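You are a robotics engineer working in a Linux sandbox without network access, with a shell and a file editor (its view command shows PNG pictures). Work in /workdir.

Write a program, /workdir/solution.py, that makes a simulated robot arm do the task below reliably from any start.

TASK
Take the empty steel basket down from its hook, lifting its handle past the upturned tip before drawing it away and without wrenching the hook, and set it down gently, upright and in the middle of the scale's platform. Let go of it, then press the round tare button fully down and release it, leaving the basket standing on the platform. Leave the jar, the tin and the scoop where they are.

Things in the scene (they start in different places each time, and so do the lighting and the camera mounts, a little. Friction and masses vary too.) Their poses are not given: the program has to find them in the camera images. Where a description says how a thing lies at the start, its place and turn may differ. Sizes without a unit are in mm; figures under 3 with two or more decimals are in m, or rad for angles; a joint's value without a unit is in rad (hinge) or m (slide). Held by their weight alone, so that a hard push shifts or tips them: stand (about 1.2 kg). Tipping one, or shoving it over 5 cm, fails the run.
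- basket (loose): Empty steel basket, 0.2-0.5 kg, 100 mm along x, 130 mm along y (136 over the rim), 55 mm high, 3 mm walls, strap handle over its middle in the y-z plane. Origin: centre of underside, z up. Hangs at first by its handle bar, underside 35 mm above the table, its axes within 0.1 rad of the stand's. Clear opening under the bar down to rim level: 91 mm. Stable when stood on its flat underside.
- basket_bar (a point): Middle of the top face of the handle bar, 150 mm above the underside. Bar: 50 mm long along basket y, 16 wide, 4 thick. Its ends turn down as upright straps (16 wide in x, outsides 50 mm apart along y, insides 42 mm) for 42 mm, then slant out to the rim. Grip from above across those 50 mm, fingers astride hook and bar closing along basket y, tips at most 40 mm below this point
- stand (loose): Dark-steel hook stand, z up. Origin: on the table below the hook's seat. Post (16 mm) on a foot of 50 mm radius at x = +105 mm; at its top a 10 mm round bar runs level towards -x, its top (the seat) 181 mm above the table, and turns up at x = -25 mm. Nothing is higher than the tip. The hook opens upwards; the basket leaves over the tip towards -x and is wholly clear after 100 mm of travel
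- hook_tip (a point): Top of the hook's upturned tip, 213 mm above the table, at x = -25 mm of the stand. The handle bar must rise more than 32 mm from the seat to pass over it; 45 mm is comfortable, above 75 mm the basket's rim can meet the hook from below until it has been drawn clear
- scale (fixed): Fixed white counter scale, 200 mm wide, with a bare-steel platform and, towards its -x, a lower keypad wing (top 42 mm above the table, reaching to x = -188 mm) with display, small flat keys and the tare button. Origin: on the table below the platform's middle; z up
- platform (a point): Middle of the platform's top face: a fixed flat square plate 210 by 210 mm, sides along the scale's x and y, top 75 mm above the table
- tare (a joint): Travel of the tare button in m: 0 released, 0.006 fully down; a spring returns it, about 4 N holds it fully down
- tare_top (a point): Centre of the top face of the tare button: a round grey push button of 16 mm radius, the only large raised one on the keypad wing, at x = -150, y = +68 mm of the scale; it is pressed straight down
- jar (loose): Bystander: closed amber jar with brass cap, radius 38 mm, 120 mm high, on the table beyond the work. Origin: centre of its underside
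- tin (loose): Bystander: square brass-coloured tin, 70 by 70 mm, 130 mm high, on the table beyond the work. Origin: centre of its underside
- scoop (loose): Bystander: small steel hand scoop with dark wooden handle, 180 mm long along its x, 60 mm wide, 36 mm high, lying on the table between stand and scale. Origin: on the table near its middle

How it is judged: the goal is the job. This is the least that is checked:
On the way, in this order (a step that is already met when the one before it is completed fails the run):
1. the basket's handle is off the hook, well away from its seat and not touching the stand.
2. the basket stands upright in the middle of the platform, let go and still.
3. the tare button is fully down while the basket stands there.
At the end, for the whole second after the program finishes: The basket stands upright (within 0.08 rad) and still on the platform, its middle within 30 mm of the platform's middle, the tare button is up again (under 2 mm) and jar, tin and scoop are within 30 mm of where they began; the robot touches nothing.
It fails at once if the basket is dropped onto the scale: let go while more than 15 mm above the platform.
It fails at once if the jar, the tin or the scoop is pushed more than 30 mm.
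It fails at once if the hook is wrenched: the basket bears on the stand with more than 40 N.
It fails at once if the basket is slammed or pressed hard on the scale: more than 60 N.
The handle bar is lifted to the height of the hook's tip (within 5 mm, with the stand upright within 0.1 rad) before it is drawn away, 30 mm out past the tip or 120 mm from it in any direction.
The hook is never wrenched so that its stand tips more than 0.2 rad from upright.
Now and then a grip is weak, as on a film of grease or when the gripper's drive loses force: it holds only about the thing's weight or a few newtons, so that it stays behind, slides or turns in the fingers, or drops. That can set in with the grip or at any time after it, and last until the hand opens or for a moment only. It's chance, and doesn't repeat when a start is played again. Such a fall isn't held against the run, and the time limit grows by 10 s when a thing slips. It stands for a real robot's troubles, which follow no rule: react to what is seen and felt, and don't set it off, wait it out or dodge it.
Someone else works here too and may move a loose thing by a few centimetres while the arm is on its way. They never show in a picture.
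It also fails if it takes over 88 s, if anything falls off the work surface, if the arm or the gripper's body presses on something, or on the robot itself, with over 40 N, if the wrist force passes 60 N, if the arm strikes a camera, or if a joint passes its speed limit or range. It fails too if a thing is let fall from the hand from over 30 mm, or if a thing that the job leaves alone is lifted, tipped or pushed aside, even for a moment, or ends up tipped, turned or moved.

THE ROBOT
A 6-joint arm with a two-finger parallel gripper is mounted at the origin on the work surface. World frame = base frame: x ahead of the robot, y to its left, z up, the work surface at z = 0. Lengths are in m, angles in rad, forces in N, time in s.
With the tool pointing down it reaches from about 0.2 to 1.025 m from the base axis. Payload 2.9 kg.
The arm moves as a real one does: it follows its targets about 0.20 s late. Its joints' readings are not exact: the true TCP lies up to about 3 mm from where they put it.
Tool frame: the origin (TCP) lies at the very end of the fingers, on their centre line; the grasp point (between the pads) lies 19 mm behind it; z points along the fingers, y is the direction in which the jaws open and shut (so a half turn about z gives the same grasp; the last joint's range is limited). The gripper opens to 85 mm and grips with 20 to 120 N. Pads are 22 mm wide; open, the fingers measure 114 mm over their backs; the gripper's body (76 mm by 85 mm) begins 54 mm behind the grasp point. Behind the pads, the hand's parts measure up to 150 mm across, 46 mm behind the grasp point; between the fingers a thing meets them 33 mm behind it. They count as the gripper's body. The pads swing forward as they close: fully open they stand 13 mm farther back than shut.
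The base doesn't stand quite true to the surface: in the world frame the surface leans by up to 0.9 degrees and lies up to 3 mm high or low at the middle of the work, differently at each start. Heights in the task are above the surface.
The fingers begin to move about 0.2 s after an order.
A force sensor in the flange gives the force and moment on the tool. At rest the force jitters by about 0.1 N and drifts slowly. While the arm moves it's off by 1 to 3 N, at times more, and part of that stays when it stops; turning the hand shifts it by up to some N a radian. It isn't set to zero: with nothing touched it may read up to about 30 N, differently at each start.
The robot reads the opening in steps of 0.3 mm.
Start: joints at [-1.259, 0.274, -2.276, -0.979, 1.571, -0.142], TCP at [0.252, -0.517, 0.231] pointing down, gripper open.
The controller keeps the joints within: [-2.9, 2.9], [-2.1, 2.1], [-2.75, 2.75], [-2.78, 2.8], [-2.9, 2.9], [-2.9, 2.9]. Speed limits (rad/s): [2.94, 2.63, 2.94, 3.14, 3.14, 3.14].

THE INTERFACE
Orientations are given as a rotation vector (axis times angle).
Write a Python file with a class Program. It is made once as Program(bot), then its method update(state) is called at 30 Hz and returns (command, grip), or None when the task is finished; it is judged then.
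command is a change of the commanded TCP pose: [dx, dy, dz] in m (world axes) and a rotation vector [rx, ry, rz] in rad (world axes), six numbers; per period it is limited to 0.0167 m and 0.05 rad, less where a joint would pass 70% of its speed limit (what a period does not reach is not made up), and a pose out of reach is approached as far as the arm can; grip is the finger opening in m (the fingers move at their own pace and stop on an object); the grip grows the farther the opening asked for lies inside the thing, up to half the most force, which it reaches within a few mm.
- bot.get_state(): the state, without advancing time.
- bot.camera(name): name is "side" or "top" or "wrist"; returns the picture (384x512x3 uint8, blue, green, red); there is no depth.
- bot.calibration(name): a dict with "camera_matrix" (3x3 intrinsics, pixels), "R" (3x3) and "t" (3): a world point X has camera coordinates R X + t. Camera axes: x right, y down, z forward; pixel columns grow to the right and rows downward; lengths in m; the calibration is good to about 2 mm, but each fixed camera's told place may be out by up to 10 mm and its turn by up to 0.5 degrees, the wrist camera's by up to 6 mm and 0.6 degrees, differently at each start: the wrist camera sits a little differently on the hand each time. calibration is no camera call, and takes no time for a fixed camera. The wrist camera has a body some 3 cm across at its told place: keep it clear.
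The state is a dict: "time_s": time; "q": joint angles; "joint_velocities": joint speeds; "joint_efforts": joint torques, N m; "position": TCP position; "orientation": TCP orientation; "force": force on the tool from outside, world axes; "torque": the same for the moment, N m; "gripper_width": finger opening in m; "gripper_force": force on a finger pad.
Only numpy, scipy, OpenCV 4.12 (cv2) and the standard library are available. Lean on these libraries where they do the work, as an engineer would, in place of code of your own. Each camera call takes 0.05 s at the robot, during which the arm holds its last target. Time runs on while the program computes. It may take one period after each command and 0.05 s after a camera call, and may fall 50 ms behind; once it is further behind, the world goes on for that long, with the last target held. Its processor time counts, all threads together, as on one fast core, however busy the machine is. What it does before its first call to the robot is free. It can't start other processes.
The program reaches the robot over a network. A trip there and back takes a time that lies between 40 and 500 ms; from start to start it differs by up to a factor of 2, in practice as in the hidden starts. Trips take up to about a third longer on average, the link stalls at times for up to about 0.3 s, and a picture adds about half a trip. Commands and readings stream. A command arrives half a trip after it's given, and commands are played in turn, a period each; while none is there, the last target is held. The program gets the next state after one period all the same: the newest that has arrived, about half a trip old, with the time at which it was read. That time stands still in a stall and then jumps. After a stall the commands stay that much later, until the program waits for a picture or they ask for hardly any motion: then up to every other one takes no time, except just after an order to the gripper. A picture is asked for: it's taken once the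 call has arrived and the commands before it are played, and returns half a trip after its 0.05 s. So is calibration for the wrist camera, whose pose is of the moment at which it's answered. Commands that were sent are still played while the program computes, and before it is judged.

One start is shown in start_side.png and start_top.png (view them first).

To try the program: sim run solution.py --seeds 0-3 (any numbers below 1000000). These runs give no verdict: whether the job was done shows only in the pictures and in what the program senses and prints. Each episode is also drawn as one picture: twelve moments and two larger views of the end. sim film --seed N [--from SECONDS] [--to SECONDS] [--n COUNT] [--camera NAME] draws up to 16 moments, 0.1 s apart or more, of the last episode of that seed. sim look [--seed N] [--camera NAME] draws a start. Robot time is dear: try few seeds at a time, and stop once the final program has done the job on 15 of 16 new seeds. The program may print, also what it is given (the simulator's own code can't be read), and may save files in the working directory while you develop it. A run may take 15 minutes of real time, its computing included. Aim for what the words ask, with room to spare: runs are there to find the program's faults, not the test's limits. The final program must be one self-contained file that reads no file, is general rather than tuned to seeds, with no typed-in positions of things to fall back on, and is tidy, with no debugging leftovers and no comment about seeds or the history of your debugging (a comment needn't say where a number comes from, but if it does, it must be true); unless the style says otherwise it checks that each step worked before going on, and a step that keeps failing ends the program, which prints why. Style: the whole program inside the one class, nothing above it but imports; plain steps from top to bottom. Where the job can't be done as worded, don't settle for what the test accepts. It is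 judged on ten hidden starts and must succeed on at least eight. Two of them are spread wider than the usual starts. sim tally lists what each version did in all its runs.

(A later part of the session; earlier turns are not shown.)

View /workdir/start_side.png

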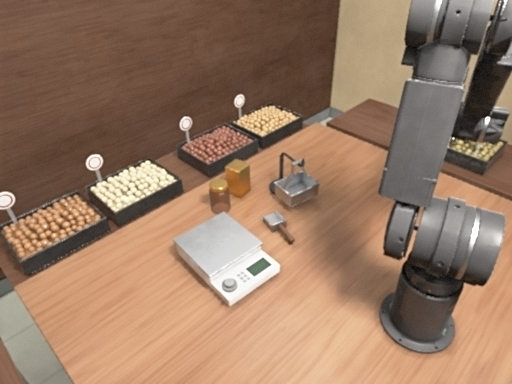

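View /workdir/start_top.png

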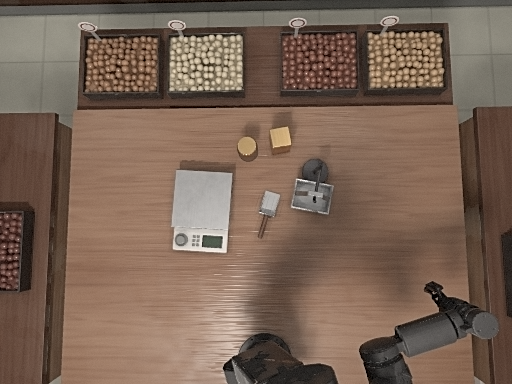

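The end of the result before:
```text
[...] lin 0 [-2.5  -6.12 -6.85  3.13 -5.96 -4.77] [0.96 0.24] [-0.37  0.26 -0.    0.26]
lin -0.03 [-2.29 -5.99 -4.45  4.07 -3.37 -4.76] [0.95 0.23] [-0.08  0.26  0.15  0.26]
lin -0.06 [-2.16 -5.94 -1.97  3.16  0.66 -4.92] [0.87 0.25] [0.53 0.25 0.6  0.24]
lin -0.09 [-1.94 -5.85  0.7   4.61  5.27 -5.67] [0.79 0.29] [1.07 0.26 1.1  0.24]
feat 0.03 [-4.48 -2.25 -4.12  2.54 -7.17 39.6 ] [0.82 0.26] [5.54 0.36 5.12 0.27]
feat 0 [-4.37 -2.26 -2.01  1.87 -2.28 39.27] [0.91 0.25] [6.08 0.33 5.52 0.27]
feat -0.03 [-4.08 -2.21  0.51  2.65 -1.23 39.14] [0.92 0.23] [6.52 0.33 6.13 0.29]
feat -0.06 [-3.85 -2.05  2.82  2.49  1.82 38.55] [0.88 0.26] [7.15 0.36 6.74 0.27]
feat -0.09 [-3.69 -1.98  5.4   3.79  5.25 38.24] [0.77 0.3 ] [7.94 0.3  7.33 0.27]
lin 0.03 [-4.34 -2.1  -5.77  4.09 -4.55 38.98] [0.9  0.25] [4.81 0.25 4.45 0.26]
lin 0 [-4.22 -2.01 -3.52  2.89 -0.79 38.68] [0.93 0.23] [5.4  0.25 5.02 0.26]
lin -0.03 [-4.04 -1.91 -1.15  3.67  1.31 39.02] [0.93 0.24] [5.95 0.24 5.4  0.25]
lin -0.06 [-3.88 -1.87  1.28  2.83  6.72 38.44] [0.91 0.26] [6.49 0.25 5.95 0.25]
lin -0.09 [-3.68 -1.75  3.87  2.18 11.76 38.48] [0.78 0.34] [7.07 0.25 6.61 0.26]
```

```bash
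cd /workdir; cat > solution.py <<'E'
import cv2
import numpy as np
from numpy.linalg import inv, norm
from scipy.optimize import least_squares
from scipy.spatial.distance import cdist
from scipy.spatial.transform import Rotation


class Program:
    """Takes the basket off its hook, stands it on the scale and presses tare.

    Poses are 4x4 matrices, in the world frame unless named otherwise. Steps that
    move the arm are generators that yield one (command, grip) per period.
    """

    class Failed(Exception):
        """A step that could not be made to work."""

    RATE = 30
    TRIES = 3
    BASKET_TRIES = 5

    OPEN, SQUEEZE, SHUT = 0.085, 0.038, 0.0
    HANDLE_WIDTH = 0.050
    RIM = (0.053, 0.068, 0.055)  # half length, half width, height
    BAR_HEIGHT = 0.150
    HANG_HEIGHT = 0.035
    PLATFORM_HEIGHT = 0.075
    WING_HEIGHT = 0.042
    BUTTON = (-0.150, 0.068)  # in the scale's frame

    GRIP_DEPTH = 0.033  # TCP below the top of the handle bar
    LIFT = 0.056
    DRAW = 0.130
    CARRY_GAP = 0.032  # basket's underside above the platform
    TRAVEL_HEIGHT = 0.29  # TCP, clear of everything on the table

    def __init__(self, bot):
        self.bot = bot
        self.state = bot.get_state()
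        self.target = self.tool()
        self.grip = self.OPEN
        self.steps = self.job()

    def update(self, state):
        self.state = state
        try:
            return next(self.steps, None)
        except self.Failed as why:
            print(f"Stopped: {why}")
            return None

    # ---------------------------------------------------------------- the job

    def job(self):
        scale, basket = self.survey()
        yield from self.measure_scale(scale)
        basket = yield from self.find_basket(basket)
        self.stand = self.level(basket, 0.0)
        for _ in range(self.BASKET_TRIES):
            expected = yield from self.move_basket(basket)
            basket = yield from self.find_basket(expected)
            if self.is_placed(basket):
                break
        else:
            raise self.Failed("the basket could not be brought to the platform")
        yield from self.press_tare()
        basket = yield from self.find_basket(basket)
        if not self.is_placed(basket, within=0.025):
            raise self.Failed("the basket is no longer in the middle of the platform")
        print("Done: the basket stands on the scale and tare was pressed.")

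    def survey(self):
        """Rough poses of scale and basket, and what is in the way, from the top camera."""
        wrist = self.bot.calibration("wrist")
        self.lens = np.array(wrist["camera_matrix"])
        self.mount = inv(self.extrinsics(wrist) @ self.tool())
        top = self.bot.calibration("top")
        before = self.bot.get_state()["time_s"]
        image = self.bot.camera("top").astype(np.float32) + 4
        self.delay = 0.2 + (self.bot.get_state()["time_s"] - before) / 1.5

        cell = 0.005
        grid = np.dstack(np.mgrid[0.15:0.95:cell, -0.65:0.65:cell])

        def colours_at(height):
            points = np.dstack([grid, np.full(grid.shape[:2], height)])
            pixels = self.project(top["camera_matrix"], self.extrinsics(top), points)
            plan = cv2.remap(image, pixels.astype(np.float32), None, cv2.INTER_LINEAR)
            return cv2.split(plan / plan.sum(axis=2, keepdims=True))

        blue, green, red = colours_at(0.125)
        brass = (2 * green - red - blue > 0.03) & (red - blue > 0.1)
        brass = cv2.morphologyEx(brass.astype(np.uint8), cv2.MORPH_OPEN, np.ones((4, 4)))
        self.jar_and_tin = grid[brass > 0]

        blue, _, red = colours_at(0.08)
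        grey = np.clip(1.6 - 2 * (red - blue) / np.median(red - blue), 0, 1)

        def find_grey(name, covers):
            def mask(offsets, yaw):
                local = offsets @ self.pose(turn=(0, 0, yaw))[:2, :2]
                return covers(local[..., 0], local[..., 1])

            offsets = np.dstack(np.mgrid[-47:48, -47:48]) * cell
            found = []
            for yaw in np.arange(-1.9, 1.9, 0.08):
                inside = mask(offsets, yaw).astype(np.float32)
                around = cv2.dilate(inside, np.ones((7, 7))) - inside
                match = cv2.filter2D(grey, -1, inside / inside.sum() - around / around.sum())
                found.append((match.max(), *grid.reshape(-1, 2)[match.argmax()], yaw))
            score, x, y, yaw = max(found)
            if score < 0.4:
                raise self.Failed(f"the top camera does not show the {name}")
            grey[mask(grid - (x, y), yaw)] = 0
            return self.pose((x, y, 0), (0, 0, yaw))

        scale = find_grey("scale", lambda x, y: (abs(x + 0.04) < 0.145) & (abs(y) < 0.103))
        stand = find_grey("basket and its stand", lambda x, y: (
            (abs(x) < self.RIM[0]) & (abs(y) < self.RIM[1]) | (np.hypot(x - 0.1, y) < 0.047)))
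        return scale, self.raised(stand, self.HANG_HEIGHT)

    def measure_scale(self, rough):
        """Correct the wrist camera's mount from the open fingers, then fit the scale."""
        pad = np.array([(0.011, 0.0427, -0.013), (-0.011, 0.0427, -0.013), (-0.011, 0.0427, -0.04)])
        pads = self.edges([pad, (pad * (1, -1, 1))[::-1]], 0.0015)
        top, wing = self.PLATFORM_HEIGHT, self.WING_HEIGHT
        outline = self.edges([
            [(-0.105, -0.105, top), (0.105, -0.105, top), (0.105, 0.105, top), (-0.105, 0.105, top)],
            [(-0.135, 0.1, wing), (-0.188, 0.1, wing), (-0.188, -0.1, wing), (-0.135, -0.1, wing)],
        ], 0.008)
        for attempt in range(self.TRIES):
            view = self.viewpoint(rough @ self.pose((0.01, 0, 0), (0, 0, 0.3 * attempt)))
            yield from self.move(self.raised(view, 0.01), via=self.level(self.target, 0.34)[:3, 3])
            image = self.photograph()
            darkness = cv2.GaussianBlur(image[..., 2], (0, 0), 0.6) / -150
            mount, pads_seen = self.fit(darkness, pads, self.mount, inv,
                                        [0.004] * 3 + [0.003] * 3, (20, 8, 4, 3))
            from_world = inv(self.tool() @ mount)
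            scale, scale_seen = self.fit(self.steel(image), outline, rough, lambda p: from_world @ p,
                                         (0.02, 0.02, 0.004, 0.002, 0.002, 0.1), (24, 10, 4, 3))
            if min(pads_seen, scale_seen) > 0.65:
                self.mount, self.scale = mount, self.level(scale)
                self.platform = self.raised(self.scale, self.PLATFORM_HEIGHT)
                return
        raise self.Failed("the wrist camera cannot make out the fingers and the scale")

    def find_basket(self, expected):
        """Look until the basket is seen from right above it, so that its pose is fresh."""
        misses = 0
        for _ in range(2 * self.TRIES):
            view = self.viewpoint(expected @ self.pose(turn=(0, 0, 0.3 * (misses % 2))))
            yield from self.move(self.raised(view, 0.06 * misses))
            basket = self.locate_basket(self.photograph(), expected)
            if basket is None:
                misses += 1
                if misses == self.TRIES:
                    break
            elif misses == 0 and norm(basket[:2, 3] - expected[:2, 3]) < 0.04:
                return basket
            else:
                expected, misses = basket, 0
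        raise self.Failed("the basket is not to be seen upright; it may have fallen over")

    def move_basket(self, basket):
        """One try at bringing the basket to the platform. Returns where to look for it."""
        trouble = yield from self.grip_handle(basket)
        if not trouble:
            trouble = yield from self.lift(basket)
        if not trouble:
            trouble = yield from self.carry()
        if not trouble:
            trouble = yield from self.set_down()
        if trouble:
            print(f"At {self.state['time_s']:.1f} s {trouble}.")
        yield from self.let_go()
        return self.last_held

    def grip_handle(self, basket):
        """Close on the handle's straps; lean away from the hook if standing low beside it."""
        bar = basket @ self.pose((0, 0, self.BAR_HEIGHT - self.GRIP_DEPTH))
        hook = self.hook_points()
        distances = norm(hook - bar[:2, 3], axis=1)
        lean = 0.0
        if distances.min() < 0.06 and basket[2, 3] - self.scale[2, 3] < self.HANG_HEIGHT / 2:
            lean = -0.55 * np.sign((hook.mean(axis=0) - bar[:2, 3]) @ bar[:2, 0])
        grasp = self.hand_at(bar @ self.pose(turn=(0, lean, 0)))
        self.in_hand = inv(grasp) @ basket
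        self.last_held = basket

        yield from self.glide(grasp @ self.pose((0, 0, -0.06)))
        yield from self.move(grasp, speed=0.08)
        yield from self.set_fingers(self.SQUEEZE)
        if not self.has_handle():
            return "the fingers did not close on the handle"
        if self.state["gripper_force"] < 15:
            return "the grip felt weak"

    def lift(self, basket):
        """Raise the handle above the hook's tip and check that the basket came along."""
        yield from self.move(self.raised(self.target, self.LIFT), speed=0.07)
        if not self.has_handle():
            return "the basket stayed behind"
        seen = self.locate_held_basket()
        risen = self.LIFT - self.GRIP_DEPTH / 2 if seen is None else seen[2, 3] - basket[2, 3]
        if risen < self.LIFT - 0.008:
            yield from self.move(self.raised(self.target, 0.004 - risen), speed=0.06)
            return "the basket slid in the fingers and was put back"

    def carry(self):
        """Draw the basket clear of the hook and bring it low over the platform."""
        basket = self.target @ self.in_hand
        on_stand = inv(self.stand) @ basket
        legs = []
        if -self.DRAW < on_stand[0, 3] < 0.08 and abs(on_stand[1, 3]) < 0.08:
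            basket = self.pose(-(self.DRAW + on_stand[0, 3]) * self.stand[:3, 0]) @ basket
            legs.append((basket, None, 0.13))
        goal = self.raised(self.platform, self.CARRY_GAP)
        if basket[2, 3] < goal[2, 3] - 0.025:
            basket = self.level(basket, goal[2, 3])
            legs.append((basket, None, 0.13))
        legs += self.route(basket, goal)

        def lost():
            if self.has_handle():
                self.last_held = self.tool() @ self.in_hand
            return not self.has_handle()

        for end, via, speed in legs:
            yield from self.glide(end @ inv(self.in_hand), speed, via, stop=lost)
        yield from self.settle()
        if lost():
            return "the basket fell out of the fingers"

    def route(self, start, goal):
        """Legs (end, via, speed) round stand, jar and tin, or over them if there is no room."""
        things = np.vstack([self.jar_and_tin, self.hook_points()])
        a, b = start[:3, 3], goal[:3, 3]
        room = np.minimum(cdist([a[:2], b[:2]], things).min(axis=0) - 0.003, 0.135)
        for bulge in np.arange(0, 0.45, 0.03):
            via = np.array([(a[0] + b[0]) / 2 - bulge, (a[1] + b[1]) / 2, b[2]])
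            path = self.curve(a, via, b, np.linspace(0, 1, 40)[:, None])[:, :2]
            if (cdist(path, things) > room).all() and norm(path, axis=1).min() > 0.28:
                return [(goal, via, 0.2)]
        return [(self.level(start, 0.25), None, 0.15), (self.level(goal, 0.25), None, 0.2),
                (goal, None, 0.15)]

    def set_down(self):
        """Lower the basket until the platform is felt to take its weight."""
        seen = self.locate_held_basket()
        if seen is not None:
            if self.tilt(seen) < 0.06:
                seen = self.level(seen)
            self.in_hand = inv(self.tool()) @ seen
            yield from self.move(self.raised(self.platform, 0.014) @ inv(self.in_hand), speed=0.05)
        gap = (self.target @ self.in_hand)[2, 3] - self.platform[2, 3]
        touched = yield from self.feel_down(gap + 0.008, 3.0)
        if not touched:
            return "the platform was not felt under the basket"

    def let_go(self):
        """Open, back out along the fingers and rise."""
        yield from self.set_fingers(self.OPEN)
        if self.state["gripper_width"] < self.HANDLE_WIDTH + 0.02:
            raise self.Failed("the gripper does not open")
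        corner = self.target @ self.pose((0, 0, -0.06))
        yield from self.glide(self.raised(corner, max(self.TRAVEL_HEIGHT - corner[2, 3], 0)),
                              speed=0.15, via=corner[:3, 3])

    def press_tare(self):
        """Push the button with shut fingers until it meets its stop, and let it up again."""
        wing = self.hand_at(self.scale @ self.pose((*self.BUTTON, self.WING_HEIGHT)))
        above = self.raised(wing, self.TRAVEL_HEIGHT - wing[2, 3])
        self.grip = self.SHUT
        yield from self.glide(above)
        for _ in range(self.TRIES):
            yield from self.move(self.raised(wing, 0.035), speed=0.18)
            pressed = yield from self.feel_down(0.04, 8.0)
            if pressed:
                break
        yield from self.glide(above, speed=0.18)
        self.grip = self.OPEN
        if not pressed:
            raise self.Failed("the tare button was not felt to reach its stop")

    # ----------------------------------------------------------------- checks

    def has_handle(self):
        return abs(self.state["gripper_width"] - self.HANDLE_WIDTH) < 0.005

    def is_placed(self, basket, within=0.015):
        offset = basket[:3, 3] - self.platform[:3, 3]
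        return norm(offset[:2]) < within and abs(offset[2]) < 0.02 and self.tilt(basket) < 0.1

    def hook_points(self):
        """Ground plan of the hook, from its tip to the post."""
        return self.stand[:2, 3] + np.outer(np.linspace(-0.03, 0.11, 15), self.stand[:2, 0])

    # ----------------------------------------------------------------- motion

    def step(self, pose):
        """The command that takes the target to this pose."""
        shift = pose[:3, 3] - self.target[:3, 3]
        command = np.concatenate([shift, self.turn_between(self.target, pose)])
        self.target = pose
        return command, self.grip

    def wait(self, seconds):
        end = self.state["time_s"] + seconds
        while self.state["time_s"] < end:
            yield self.step(self.target)

    def glide(self, goal, speed=0.24, via=None, stop=lambda: False):
        """Send a smooth move at this mean speed, bent towards via; brake if stop says so."""
        start = self.target
        a, b = start[:3, 3], goal[:3, 3]
        via = (a + b) / 2 if via is None else via
        turn = self.turn_between(start, goal)
        length = (norm(via - a) + norm(b - via) + norm(b - a)) / 2
        seconds = max(length / speed, norm(turn) / 0.8, 2.2 * np.sqrt(length), 0.2)
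        phase, pace = 0.0, 0.0 if stop() else 1.0
        while phase < 1 and pace > 0:
            phase = min(phase + pace / (seconds * self.RATE), 1)
            share = (1 - np.cos(np.pi * phase)) / 2
            pose = self.pose(turn=share * turn) @ start
            pose[:3, 3] = self.curve(a, via, b, share)
            yield self.step(pose)
            pace -= 0.15 * stop()

    def settle(self):
        """Wait for the arm to come to rest at its target. Returns whether it did."""
        end = self.state["time_s"] + self.delay + 1.5
        while self.state["time_s"] < end:
            yield self.step(self.target)
            off = norm(self.tool()[:3, 3] - self.target[:3, 3])
            off += 0.1 * norm(self.turn_between(self.tool(), self.target))
            if off < 0.002 and norm(self.state["joint_velocities"]) < 0.02:
                break
        return off < 0.004

    def move(self, goal, speed=0.24, via=None):
        """Go to the goal and rest there, making up what the controller left out."""
        for _ in range(self.TRIES):
            yield from self.glide(goal, speed, via)
            if (yield from self.settle()):
                return
            self.target, via = self.tool(), None
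        raise self.Failed(f"the arm does not reach {np.round(goal[:3, 3], 3)}")

    def feel_down(self, depth, force):
        """Creep down until the tool is pushed back with this force. Returns whether it is."""
        yield from self.wait(0.1)
        free = self.state["force"][2]
        floor = self.target[2, 3] - depth
        creep = 0.0012 / self.delay / self.RATE
        while self.target[2, 3] > floor:
            read_at = None
            while self.state["force"][2] - free < force and self.target[2, 3] > floor:
                fresh, read_at = self.state["time_s"] != read_at, self.state["time_s"]
                yield self.step(self.raised(self.target, -creep if fresh else 0))
            yield from self.wait(self.delay + 0.2)
            if self.state["force"][2] - free > force:
                return True
        return False

    def set_fingers(self, opening):
        """Order an opening and wait until the fingers have stopped."""
        self.grip = opening
        yield from self.wait(self.delay + 0.2)
        for _ in range(12):
            width = self.state["gripper_width"]
            yield from self.wait(0.12)
            arrived = abs(width - opening) < 0.003 or (opening < width and self.has_handle())
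            if arrived and abs(self.state["gripper_width"] - width) < 0.0005:
                return

    # ----------------------------------------------------------------- vision

    def viewpoint(self, thing):
        """The tool pose from which the wrist camera looks down on a thing."""
        return self.hand_at(self.level(thing, self.TRAVEL_HEIGHT) @ self.pose((-0.04, 0, 0)))

    def photograph(self):
        image = self.bot.camera("wrist").astype(np.float32)
        self.state = self.bot.get_state()
        return image

    @staticmethod
    def steel(image):
        """One channel in which steel and white are brighter than wood."""
        return cv2.GaussianBlur(1.5 * image[..., 0] - 0.5 * image[..., 2], (0, 0), 0.6) / 150

    def locate_basket(self, image, expected):
        """Search for the rim on the table, on the hook and on the platform; None if unseen."""
        steel = self.steel(image)
        heights = self.scale[2, 3] + np.array([0, self.HANG_HEIGHT, self.PLATFORM_HEIGHT])
        guesses = [self.search_rim(steel, self.level(expected, z)) for z in heights]
        fits = [self.fit_basket(steel, guess, -self.RIM[0]) for guess in guesses]
        basket, seen = max(fits, key=lambda fit: fit[1])
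        return basket if seen > 0.5 else None

    def locate_held_basket(self):
        """The basket in the hand, which may have slid down; None if unseen."""
        steel = self.steel(self.photograph())
        fits = []
        for slide in (0, 0.008, 0.016, 0.024):
            guess = self.raised(self.tool() @ self.in_hand, -slide)
            fits.append(self.fit_basket(steel, guess, -0.025))
            if fits[-1][1] > 0.75:
                break
        basket, seen = max(fits, key=lambda fit: fit[1])
        return basket if seen > 0.5 else None

    def search_rim(self, steel, centre):
        """The level pose near centre at which all four sides of a bright rim show best."""
        cell, half = 0.002, 115
        from_world = inv(self.tool() @ self.mount)
        to_plane = np.array([[cell, 0, -half * cell], [0, cell, -half * cell],
                             [0, 0, self.RIM[2]], [0, 0, 1]])
        reach_x, reach_y = (round(size / cell - 1.5) for size in self.RIM[:2])

        def two_sides(plan, across, along):
            slope = cv2.Sobel(plan, -1, 1, 0, scale=0.25)
            ridge = np.roll(np.clip(slope, -0.02, 0.1), 2, 1) + np.roll(np.clip(-slope, -0.02, 0.1), -2, 1)
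            ridge = np.sqrt(np.maximum(cv2.blur(ridge, (1, 2 * along + 1)), 0))
            return np.roll(ridge, across, 1) + np.roll(ridge, -across, 1)

        found = []
        for yaw in np.arange(-np.pi / 2, np.pi / 2, 0.07):
            warp = self.lens @ (from_world @ centre @ self.pose(turn=(0, 0, yaw)))[:3] @ to_plane
            plan = cv2.warpPerspective(steel, warp, (2 * half + 1,) * 2, borderMode=cv2.BORDER_REPLICATE,
                                       flags=cv2.INTER_LINEAR | cv2.WARP_INVERSE_MAP)
            match = two_sides(plan, reach_x, reach_y) + two_sides(plan.T, reach_y, reach_x).T
            _, score, _, (x, y) = cv2.minMaxLoc(match[reach_y:-reach_y, reach_x:-reach_x])
            found.append((score, yaw, (x + reach_x - half) * cell, (y + reach_y - half) * cell))
        _, yaw, x, y = max(found)
        return centre @ self.pose(turn=(0, 0, yaw)) @ self.pose((x, y, 0))

    def fit_basket(self, steel, guess, visible_from):
        """Fit rim and handle bar, leaving out what lies behind visible_from along x."""
        def rectangle(x, y, z):
            return [(x, y, z), (-x, y, z), (-x, -y, z), (x, -y, z), (x, y, z)]

        x, y, z = self.RIM
        edges = self.edges([rectangle(x, y, 0), rectangle(x - 0.006, y - 0.006, 0)[::-1],
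                            rectangle(0.008, self.HANDLE_WIDTH / 2, self.BAR_HEIGHT - z)], 0.004)
        edges = edges[edges[:, 0, 0] > visible_from - 0.001]
        from_world = inv(self.tool() @ self.mount)
        rim, seen = self.fit(steel, edges, guess @ self.pose((0, 0, z)), lambda p: from_world @ p,
                             (0.02, 0.02, 0.02, 0.08, 0.08, 0.2), (8, 5, 3, 2))
        return rim @ self.pose((0, 0, -z)), seen

    def fit(self, channel, edges, guess, in_camera, spread, reaches):
        """Adjust a pose until the model's edges lie on the picture's.

        in_camera maps that pose to the model's pose in the camera frame, spread is the
        guess's uncertainty, reaches are the search widths in pixels, one per round.
        Returns the pose and the share of the model's edges that the picture confirms.
        """
        def adjusted(change):
            return guess @ self.pose(*np.split(change * spread, 2))

        def errors(change, points, pixels, normals):
            offsets = self.project(self.lens, in_camera(adjusted(change)), points) - pixels
            return np.concatenate([(offsets * normals).sum(axis=1), change])

        change = np.zeros(6)
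        for reach in reaches:
            matches = self.match_edges(channel, edges, in_camera(adjusted(change)), reach)
            result = least_squares(errors, change, args=matches, loss="cauchy",
                                   f_scale=max(0.5, reach / 4), ftol=1e-3, max_nfev=20)
            change = result.x
        return adjusted(change), np.sum(abs(result.fun[:-6]) < 1) / len(edges)

    def match_edges(self, channel, edges, in_camera, reach):
        """For each model point, the strongest dark-to-bright step across its edge."""
        pixels, ahead = self.project(self.lens, in_camera, edges).transpose(1, 0, 2)
        normals = (ahead - pixels)[:, ::-1] * (1, -1) / norm(ahead - pixels, axis=1, keepdims=True)
        offsets = np.arange(-reach - 1, reach + 1.1, 0.25)
        lines = pixels[:, None] + offsets[:, None] * normals[:, None]
        profiles = cv2.remap(channel, lines.astype(np.float32), None, cv2.INTER_CUBIC,
                             borderMode=cv2.BORDER_REPLICATE)
        steps = profiles[:, 8:] - profiles[:, :-8]
        best = steps.argmax(axis=1)
        good = (steps.max(axis=1) > 0.03) & (best > 0) & (best < steps.shape[1] - 1)
        return edges[good, 0], lines[good, best[good] + 4], normals[good]

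    @staticmethod
    def edges(polylines, spacing):
        """Points along lines whose bright side is on the left, each with one 1 mm ahead."""
        samples = []
        for corners in map(np.array, polylines):
            for a, b in zip(corners, corners[1:]):
                points = np.linspace(a, b, int(norm(b - a) / spacing) + 2)[1:-1]
                samples.append(np.stack([points, points + 0.001 * (b - a) / norm(b - a)], axis=1))
        return np.vstack(samples)

    @staticmethod
    def project(lens, in_camera, points):
        rays = (points @ in_camera[:3, :3].T + in_camera[:3, 3]) @ np.transpose(lens)
        return rays[..., :2] / rays[..., 2:]

    @staticmethod
    def extrinsics(calibration):
        return np.vstack([np.column_stack([calibration["R"], calibration["t"]]), (0, 0, 0, 1)])

    # --------------------------------------------------------------- geometry

    def tool(self):
        return self.pose(self.state["position"], self.state["orientation"])

    def hand_at(self, pose):
        """The tool pose that points down a pose's z axis, the jaws along its y."""
        return pose @ self.pose(turn=(np.pi, 0, 0))

    def raised(self, pose, height):
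        return self.pose((0, 0, height)) @ pose

    def level(self, pose, z=None):
        """The pose stood upright, at height z if given."""
        place = (pose[0, 3], pose[1, 3], pose[2, 3] if z is None else z)
        return self.pose(place, (0, 0, np.arctan2(pose[1, 0], pose[0, 0])))

    @staticmethod
    def pose(place=(0, 0, 0), turn=(0, 0, 0)):
        pose = np.eye(4)
        pose[:3, :3] = cv2.Rodrigues(np.array(turn, float))[0]
        pose[:3, 3] = place
        return pose

    @staticmethod
    def tilt(pose):
        return np.arccos(min(pose[2, 2], 1))

    @staticmethod
    def turn_between(start, goal):
        return Rotation.from_matrix(goal[:3, :3] @ start[:3, :3].T).as_rotvec()

    @staticmethod
    def curve(start, via, goal, share):
        return (1 - share) ** 2 * start + 2 * share * (1 - share) * via + share ** 2 * goal
E
cat > tail.py <<'E'

import pickle
Base=Program
class Program(Base):
    def __init__(s,bot):
        s.log=[];s.shots=[];s.q=[];np.set_printoptions(precision=1,suppress=True,linewidth=170)
        super().__init__(bot); s.id=int(abs(s.state['force'][0])*1e4)
    def d(s,T): return None if T is None else np.r_[T[:3,3],Rotation.from_matrix(T[:3,:3]).as_euler('xyz')]*1000
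    def p(s,*a): print(f"{s.state['time_s']:.1f}",*a,s.q); s.q=[]
    def update(s,st):
        r=super().update(st)
        s.log.append([st['time_s'],*st['position'],s.target[2,3],*st['force'],st['gripper_width'],st['gripper_force']])
        if r is None:
            pickle.dump((np.array(s.log),s.shots,{k:v for k,v in vars(s).items() if isinstance(v,np.ndarray)}),open(f'data/r_{s.id}.pkl','wb'))
        return r
    def photograph(s):
        i=super().photograph(); s.shots.append([i.astype(np.uint8),s.tool(),None,None]); return i
    def fit(s,*a):
        r=super().fit(*a); s.q.append(round(float(r[1]),2)); return r
    def measure_scale(s,r):
        yield from super().measure_scale(r); s.p('id',s.id,'delay %.2f'%s.delay,'brass',len(s.jar_and_tin),'scale',s.d(s.scale),'mount',s.mount[:3,3]*1000)
    def locate_basket(s,i,e):
        r=super().locate_basket(i,e); s.shots[-1][2:]=r,e; s.p('basket',s.d(r)); return r
    def locate_held_basket(s):
        r=super().locate_held_basket(); s.shots[-1][2]=r; s.p('held',None if r is None else s.d(inv(s.tool()@s.in_hand)@r),'w %.4f F %.0f'%(s.state['gripper_width'],s.state['gripper_force'])); return r
    def route(s,a,b):
        r=super().route(a,b); s.p('route',len(r),None if r[0][1] is None else round((a[0,3]+b[0,3])/2-r[0][1][0],2)); return r
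    def feel_down(s,*a):
        f=s.state['force'][2];t=s.state['time_s'];n=len(s.log)
        r=yield from super().feel_down(*a)
        h=(s.tool()@s.in_hand)[2,3]-s.platform[2,3] if s.grip>0.01 else s.tool()[2,3]-s.scale[2,3]-.042
        s.p('feel',r,'took %.1f h %.1f F %.1f peak %.1f'%(s.state['time_s']-t,h*1000,s.state['force'][2]-f,max(l[7] for l in s.log[n:])-f)); return r
E
cat solution.py tail.py > dev.py; sim run dev.py --seeds 0-1
```

```text
seed 0: stopped at 13.07 s: the force at the wrist passed 60 N (13.07 s, 0.38 s of it while the program computed)
  peaks (forces smoothed over 0.04 s; joint_speed as a share of its limit): {'wrist_N': 60.05, 'joint_speed': 0.43}
  printed:
    3.4 id 52257 delay 0.32 brass 96 scale [ 608.3 -195.1   -3.6    0.     0.   161.4] mount [  81.8  -14.9 -140.4] [0.97, 1.0]
    5.8 basket [ 658.2  198.8   40.3   12.    -3.  -674.2] [0.58, 0.92, 0.49]
    9.9 held [-1.  -0.1 -2.6  0.7  3.4 -1.1] w 0.0489 F 64 [0.9]
    9.9 route 1 0.18 []
seed 1: stopped at 16.83 s: the force at the wrist passed 60 N (16.83 s, 0.34 s of it while the program computed)
  peaks (forces smoothed over 0.04 s; joint_speed as a share of its limit): {'wrist_N': 60.27, 'joint_speed': 0.37}
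  printed:
    4.9 id 14723 delay 0.34 brass 0 scale [589.6 267.7  -7.    0.    0.  -59.4] mount [  81.    -9.2 -141.1] [0.98, 1.0]
    8.2 basket [ 527.2 -329.6   36.8    1.9   14.5  567.3] [0.55, 0.9, 0.49]
    12.7 held [ 0.5  0.7 -0.8  2.3  9.5  0. ] w 0.0489 F 64 [0.85]
    12.7 route 1 0.24 []
seed 0 drawn, picture: /workdir/pics/film_6_0.png
seed 1 drawn, picture: /workdir/pics/film_6_1.png
2 run
```

```bash
cd /workdir; sim film --seed 0 --from 10 --to 13.1 --n 9 --camera side; ls -t pics | head -3; cp pics/$(ls -t pics | head -1) m.png
```

View /workdir/pics/film_6_0.png

View /workdir/m.png

```text
picture: /workdir/pics/part_0_0.png
part_0_0.png
film_6_1.png
film_6_0.png
```

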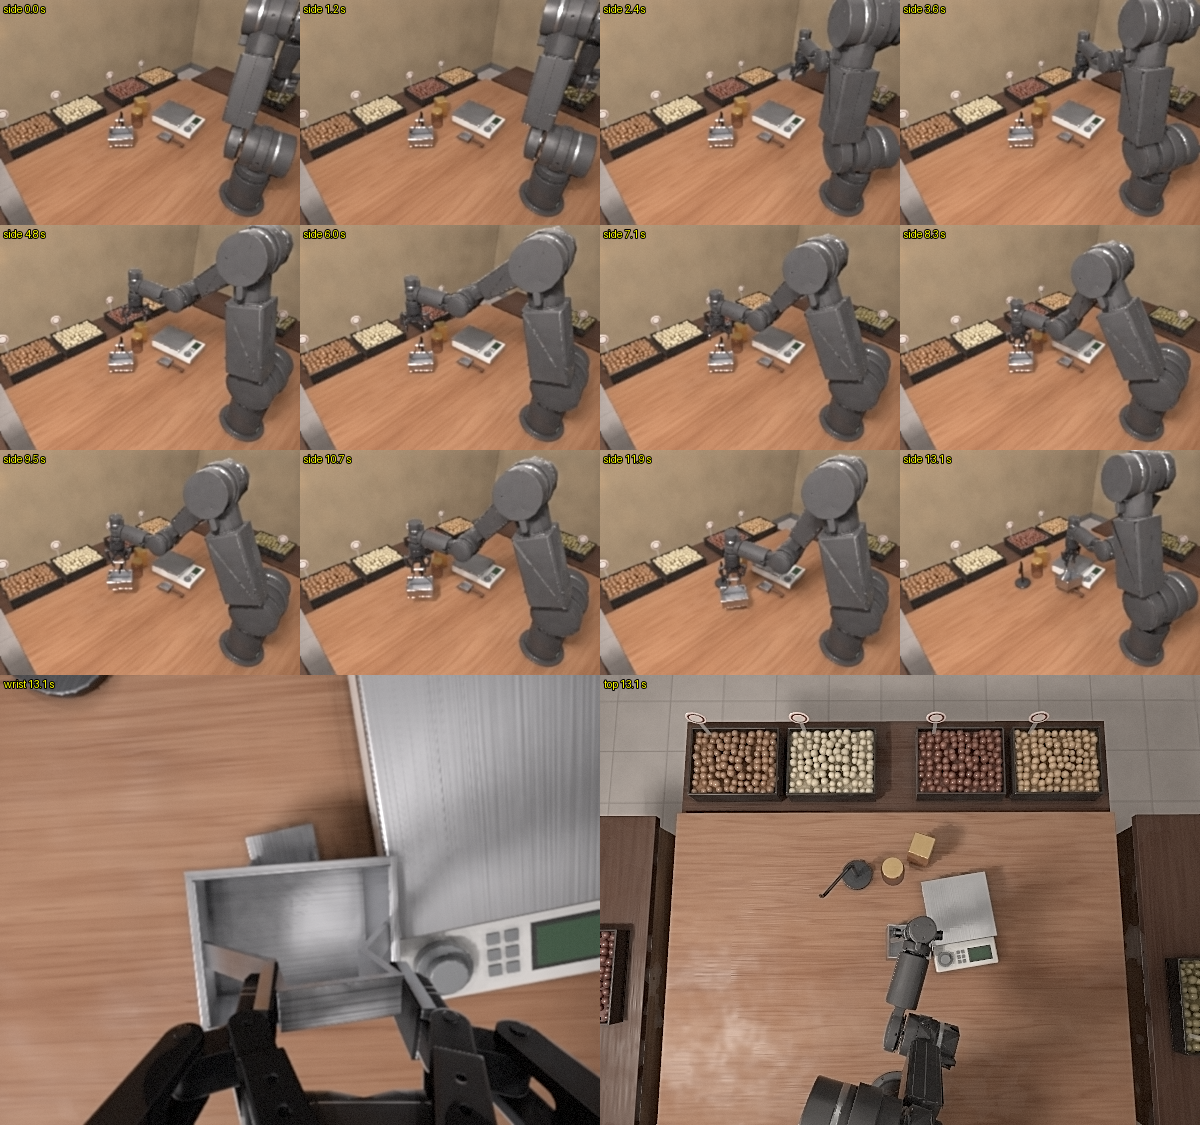

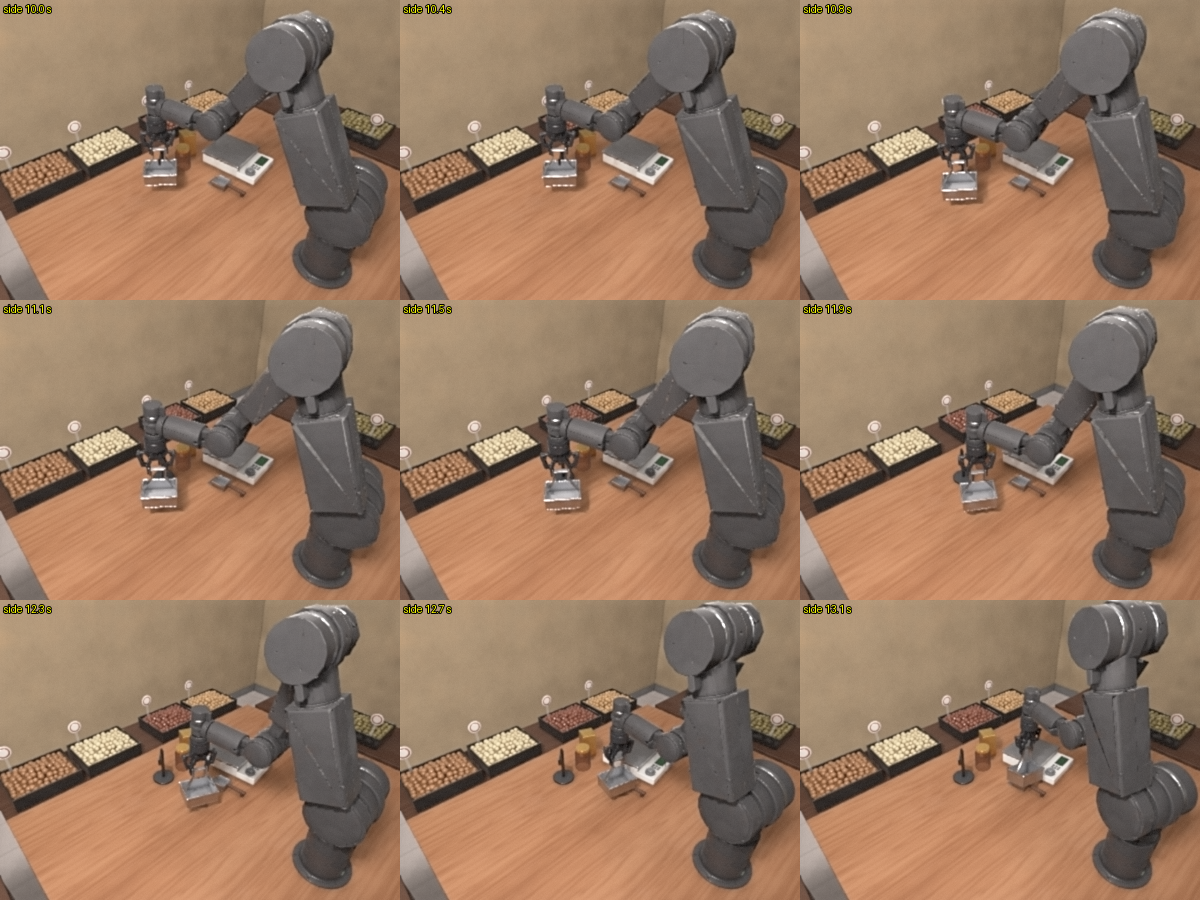

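```bash
cd /workdir; for s in $(seq 8 23); do sim look --seed $s --camera top >/dev/null; done; cat > t3.py <<'E'
import cv2,numpy as np
o=[];o2=[]
for i in list(range(1,9))+list(range(11,27)):
    im=cv2.imread(f'pics/look_{i}.png')[112:290,110:410]; f=cv2.GaussianBlur(im.astype(np.float32),(0,0),.7)+4
    b,g,r=cv2.split(f/f.sum(2,keepdims=True))
    hue=(g-b)/np.maximum(r-b,.01)
    m=(hue>np.median(hue)+.14)&(r-b>.55*np.median(r-b))
    m=cv2.morphologyEx(m.astype(np.uint8),cv2.MORPH_OPEN,np.ones((5,5)))
    print(i,np.median(hue).round(2),np.median(hue[m>0]).round(2),np.median(r-b).round(2),np.median((r-b)[m>0]).round(2),cv2.connectedComponentsWithStats(m)[2][1:,4])
    cv2.drawContours(im,cv2.findContours(m,0,1)[0],-1,(255,0,0));o.append(im)
cv2.imwrite('m.png',np.vstack([np.hstack(o[i:i+6]) for i in range(0,24,6)]))
E
python3 t3.py
```

View /workdir/m.png

```text
1 0.38 0.59 0.16 0.16 [319 231]
2 0.37 0.54 0.16 0.17 [260 169]
3 0.4 0.56 0.16 0.17 [179 134]
4 0.4 0.58 0.14 0.16 [192 282]
5 0.39 0.57 0.15 0.17 [279 196]
6 0.4 0.6 0.14 0.16 [218 318]
7 0.41 0.58 0.16 0.17 [165 262]
8 0.37 0.6 0.14 0.15 [263 369]
11 0.39 0.59 0.15 0.16 [328 223]
12 0.4 0.58 0.16 0.17 [264 177]
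13 0.36 0.56 0.16 0.17 [292 207]
14 0.41 0.59 0.17 0.17 [271 178]
15 0.38 0.55 0.16 0.17 [245 177]
16 0.39 0.58 0.14 0.16 [314 217]
17 0.38 0.58 0.14 0.15 [218 315]
18 0.38 0.56 0.14 0.16 [206 289]
19 0.38 0.59 0.16 0.16 [223 328]
20 0.39 0.55 0.14 0.17 [163 247]
21 0.41 0.58 0.15 0.17 [177 258]
22 0.38 0.57 0.15 0.17 [200 278]
23 0.34 0.53 0.14 0.17 [301 206]
24 0.38 0.57 0.15 0.15 [260 279]
25 0.34 0.57 0.15 0.16 [328 264]
26 0.4 0.59 0.15 0.15 [339 202]
```

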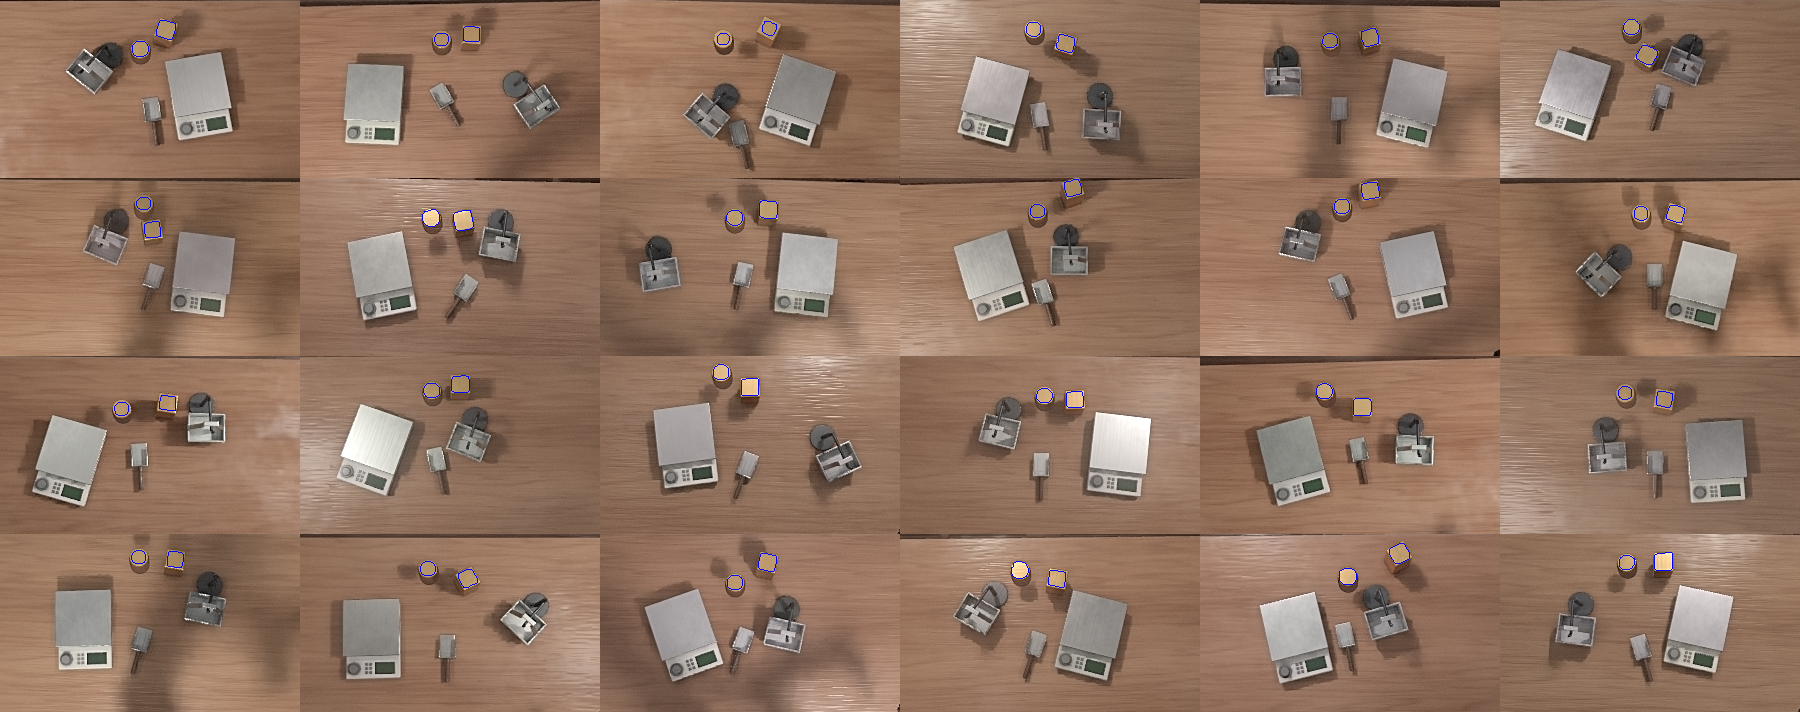

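```bash
cd /workdir; cat > ed.py <<'E'
def edit(*pairs,f='solution.py'):
    s=open(f).read()
    for a,b in pairs:
        assert s.count(a)==1,(s.count(a),a)
        s=s.replace(a,b)
    open(f,'w').write(s)
E
python3 - <<'E'
from ed import edit
edit(('''        brass = (2 * green - red - blue > 0.03) & (red - blue > 0.1)
''','''        hue = (green - blue) / np.maximum(red - blue, 0.01)
        brass = (hue > np.median(hue) + 0.12) & (red - blue > 0.6 * np.median(red - blue))
'''),('''np.ones((4, 4)))
        self.jar_and_tin = grid[brass > 0]
''','''np.ones((5, 5)))
        self.jar_and_tin = grid[brass > 0]
        self.saw_jar_and_tin = cv2.connectedComponents(brass)[0] - 1 >= 2
'''),
('''            if (cdist(path, things) > room).all() and norm(path, axis=1).min() > 0.28:
''','''            clear = (cdist(path, things) > room).all() and norm(path, axis=1).min() > 0.28
            if clear and self.saw_jar_and_tin:
'''),
('''            yield from self.glide(end @ inv(self.in_hand), speed, via, stop=lost)
''','''            hand = end @ inv(self.in_hand)
            hand_via = None if via is None else via + hand[:3, 3] - end[:3, 3]
            yield from self.glide(hand, speed, hand_via, stop=lost)
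'''))
E
cat solution.py tail.py > dev.py; sim run dev.py --seeds 0-1
```

```text
seed 0: ran (32.97 s, 0.68 s of it while the program computed)
  peaks (forces smoothed over 0.04 s; joint_speed as a share of its limit): {'wrist_N': 43.9, 'joint_speed': 0.44}
  printed:
    3.4 id 52257 delay 0.32 brass 309 scale [ 608.4 -195.1   -3.6    0.     0.   161. ] mount [  81.8  -14.9 -140.3] [0.97, 1.0]
    5.8 basket [ 658.2  198.8   40.3   11.5   -2.9 -673.6] [0.57, 0.91, 0.47]
    9.9 held [-1.  -0.  -2.6  0.9  3.7 -2.7] w 0.0489 F 64 [0.91]
    9.9 route 1 0.18 []
    14.2 held [  0.3   0.3  -2.9   3.4 -20.3  -1.9] w 0.0489 F 64 [0.71, 0.65, 0.68, 0.68]
    18.4 feel True took 3.4 h 4.9 F 13.4 peak 13.6 []
    20.8 basket [ 607.7 -196.2   75.6    8.8   -2.8  159.5] [0.63, 0.62, 0.88]
    28.6 feel True took 4.9 h 21.0 F 37.9 peak 37.9 []
    31.5 basket [ 608.8 -196.7   76.3    6.1   -5.5  159.9] [0.64, 0.68, 0.87]
    Done: the basket stands on the scale and tare was pressed.
seed 1: ran (35.75 s, 0.72 s of it while the program computed)
  peaks (forces smoothed over 0.04 s; joint_speed as a share of its limit): {'wrist_N': 32.35, 'joint_speed': 0.37}
  printed:
    4.9 id 14723 delay 0.34 brass 263 scale [589.7 267.8  -6.8   0.    0.  -58.8] mount [  81.    -9.3 -141.2] [0.95, 1.0]
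    8.2 basket [ 527.2 -329.6   36.9    1.7   15.   568.4] [0.55, 0.91, 0.49]
    12.5 held [ 0.6  0.7 -0.8  3.3  7.4 -0.4] w 0.0489 F 64 [0.81]
    12.5 route 1 0.24 []
    17.9 held [ 0.8 -0.2 -2.6  0.1 -4.6  2.9] w 0.0489 F 64 [0.64, 0.62, 0.59, 0.51]
    22.1 feel True took 3.4 h 6.1 F 11.6 peak 12.3 []
    24.7 basket [589.9 267.4  73.3  -5.1   2.9 -59.7] [0.65, 0.6, 0.93]
    31.5 feel True took 4.0 h 24.8 F 28.6 peak 28.6 []
    34.2 basket [576.9 257.   32.7 -33.5  30.7 -63.8] [0.57, 0.62, 0.48]
    Stopped: the basket is no longer in the middle of the platform
seed 0 drawn, picture: /workdir/pics/film_8_0.png
seed 1 drawn, picture: /workdir/pics/film_8_1.png
2 run
```

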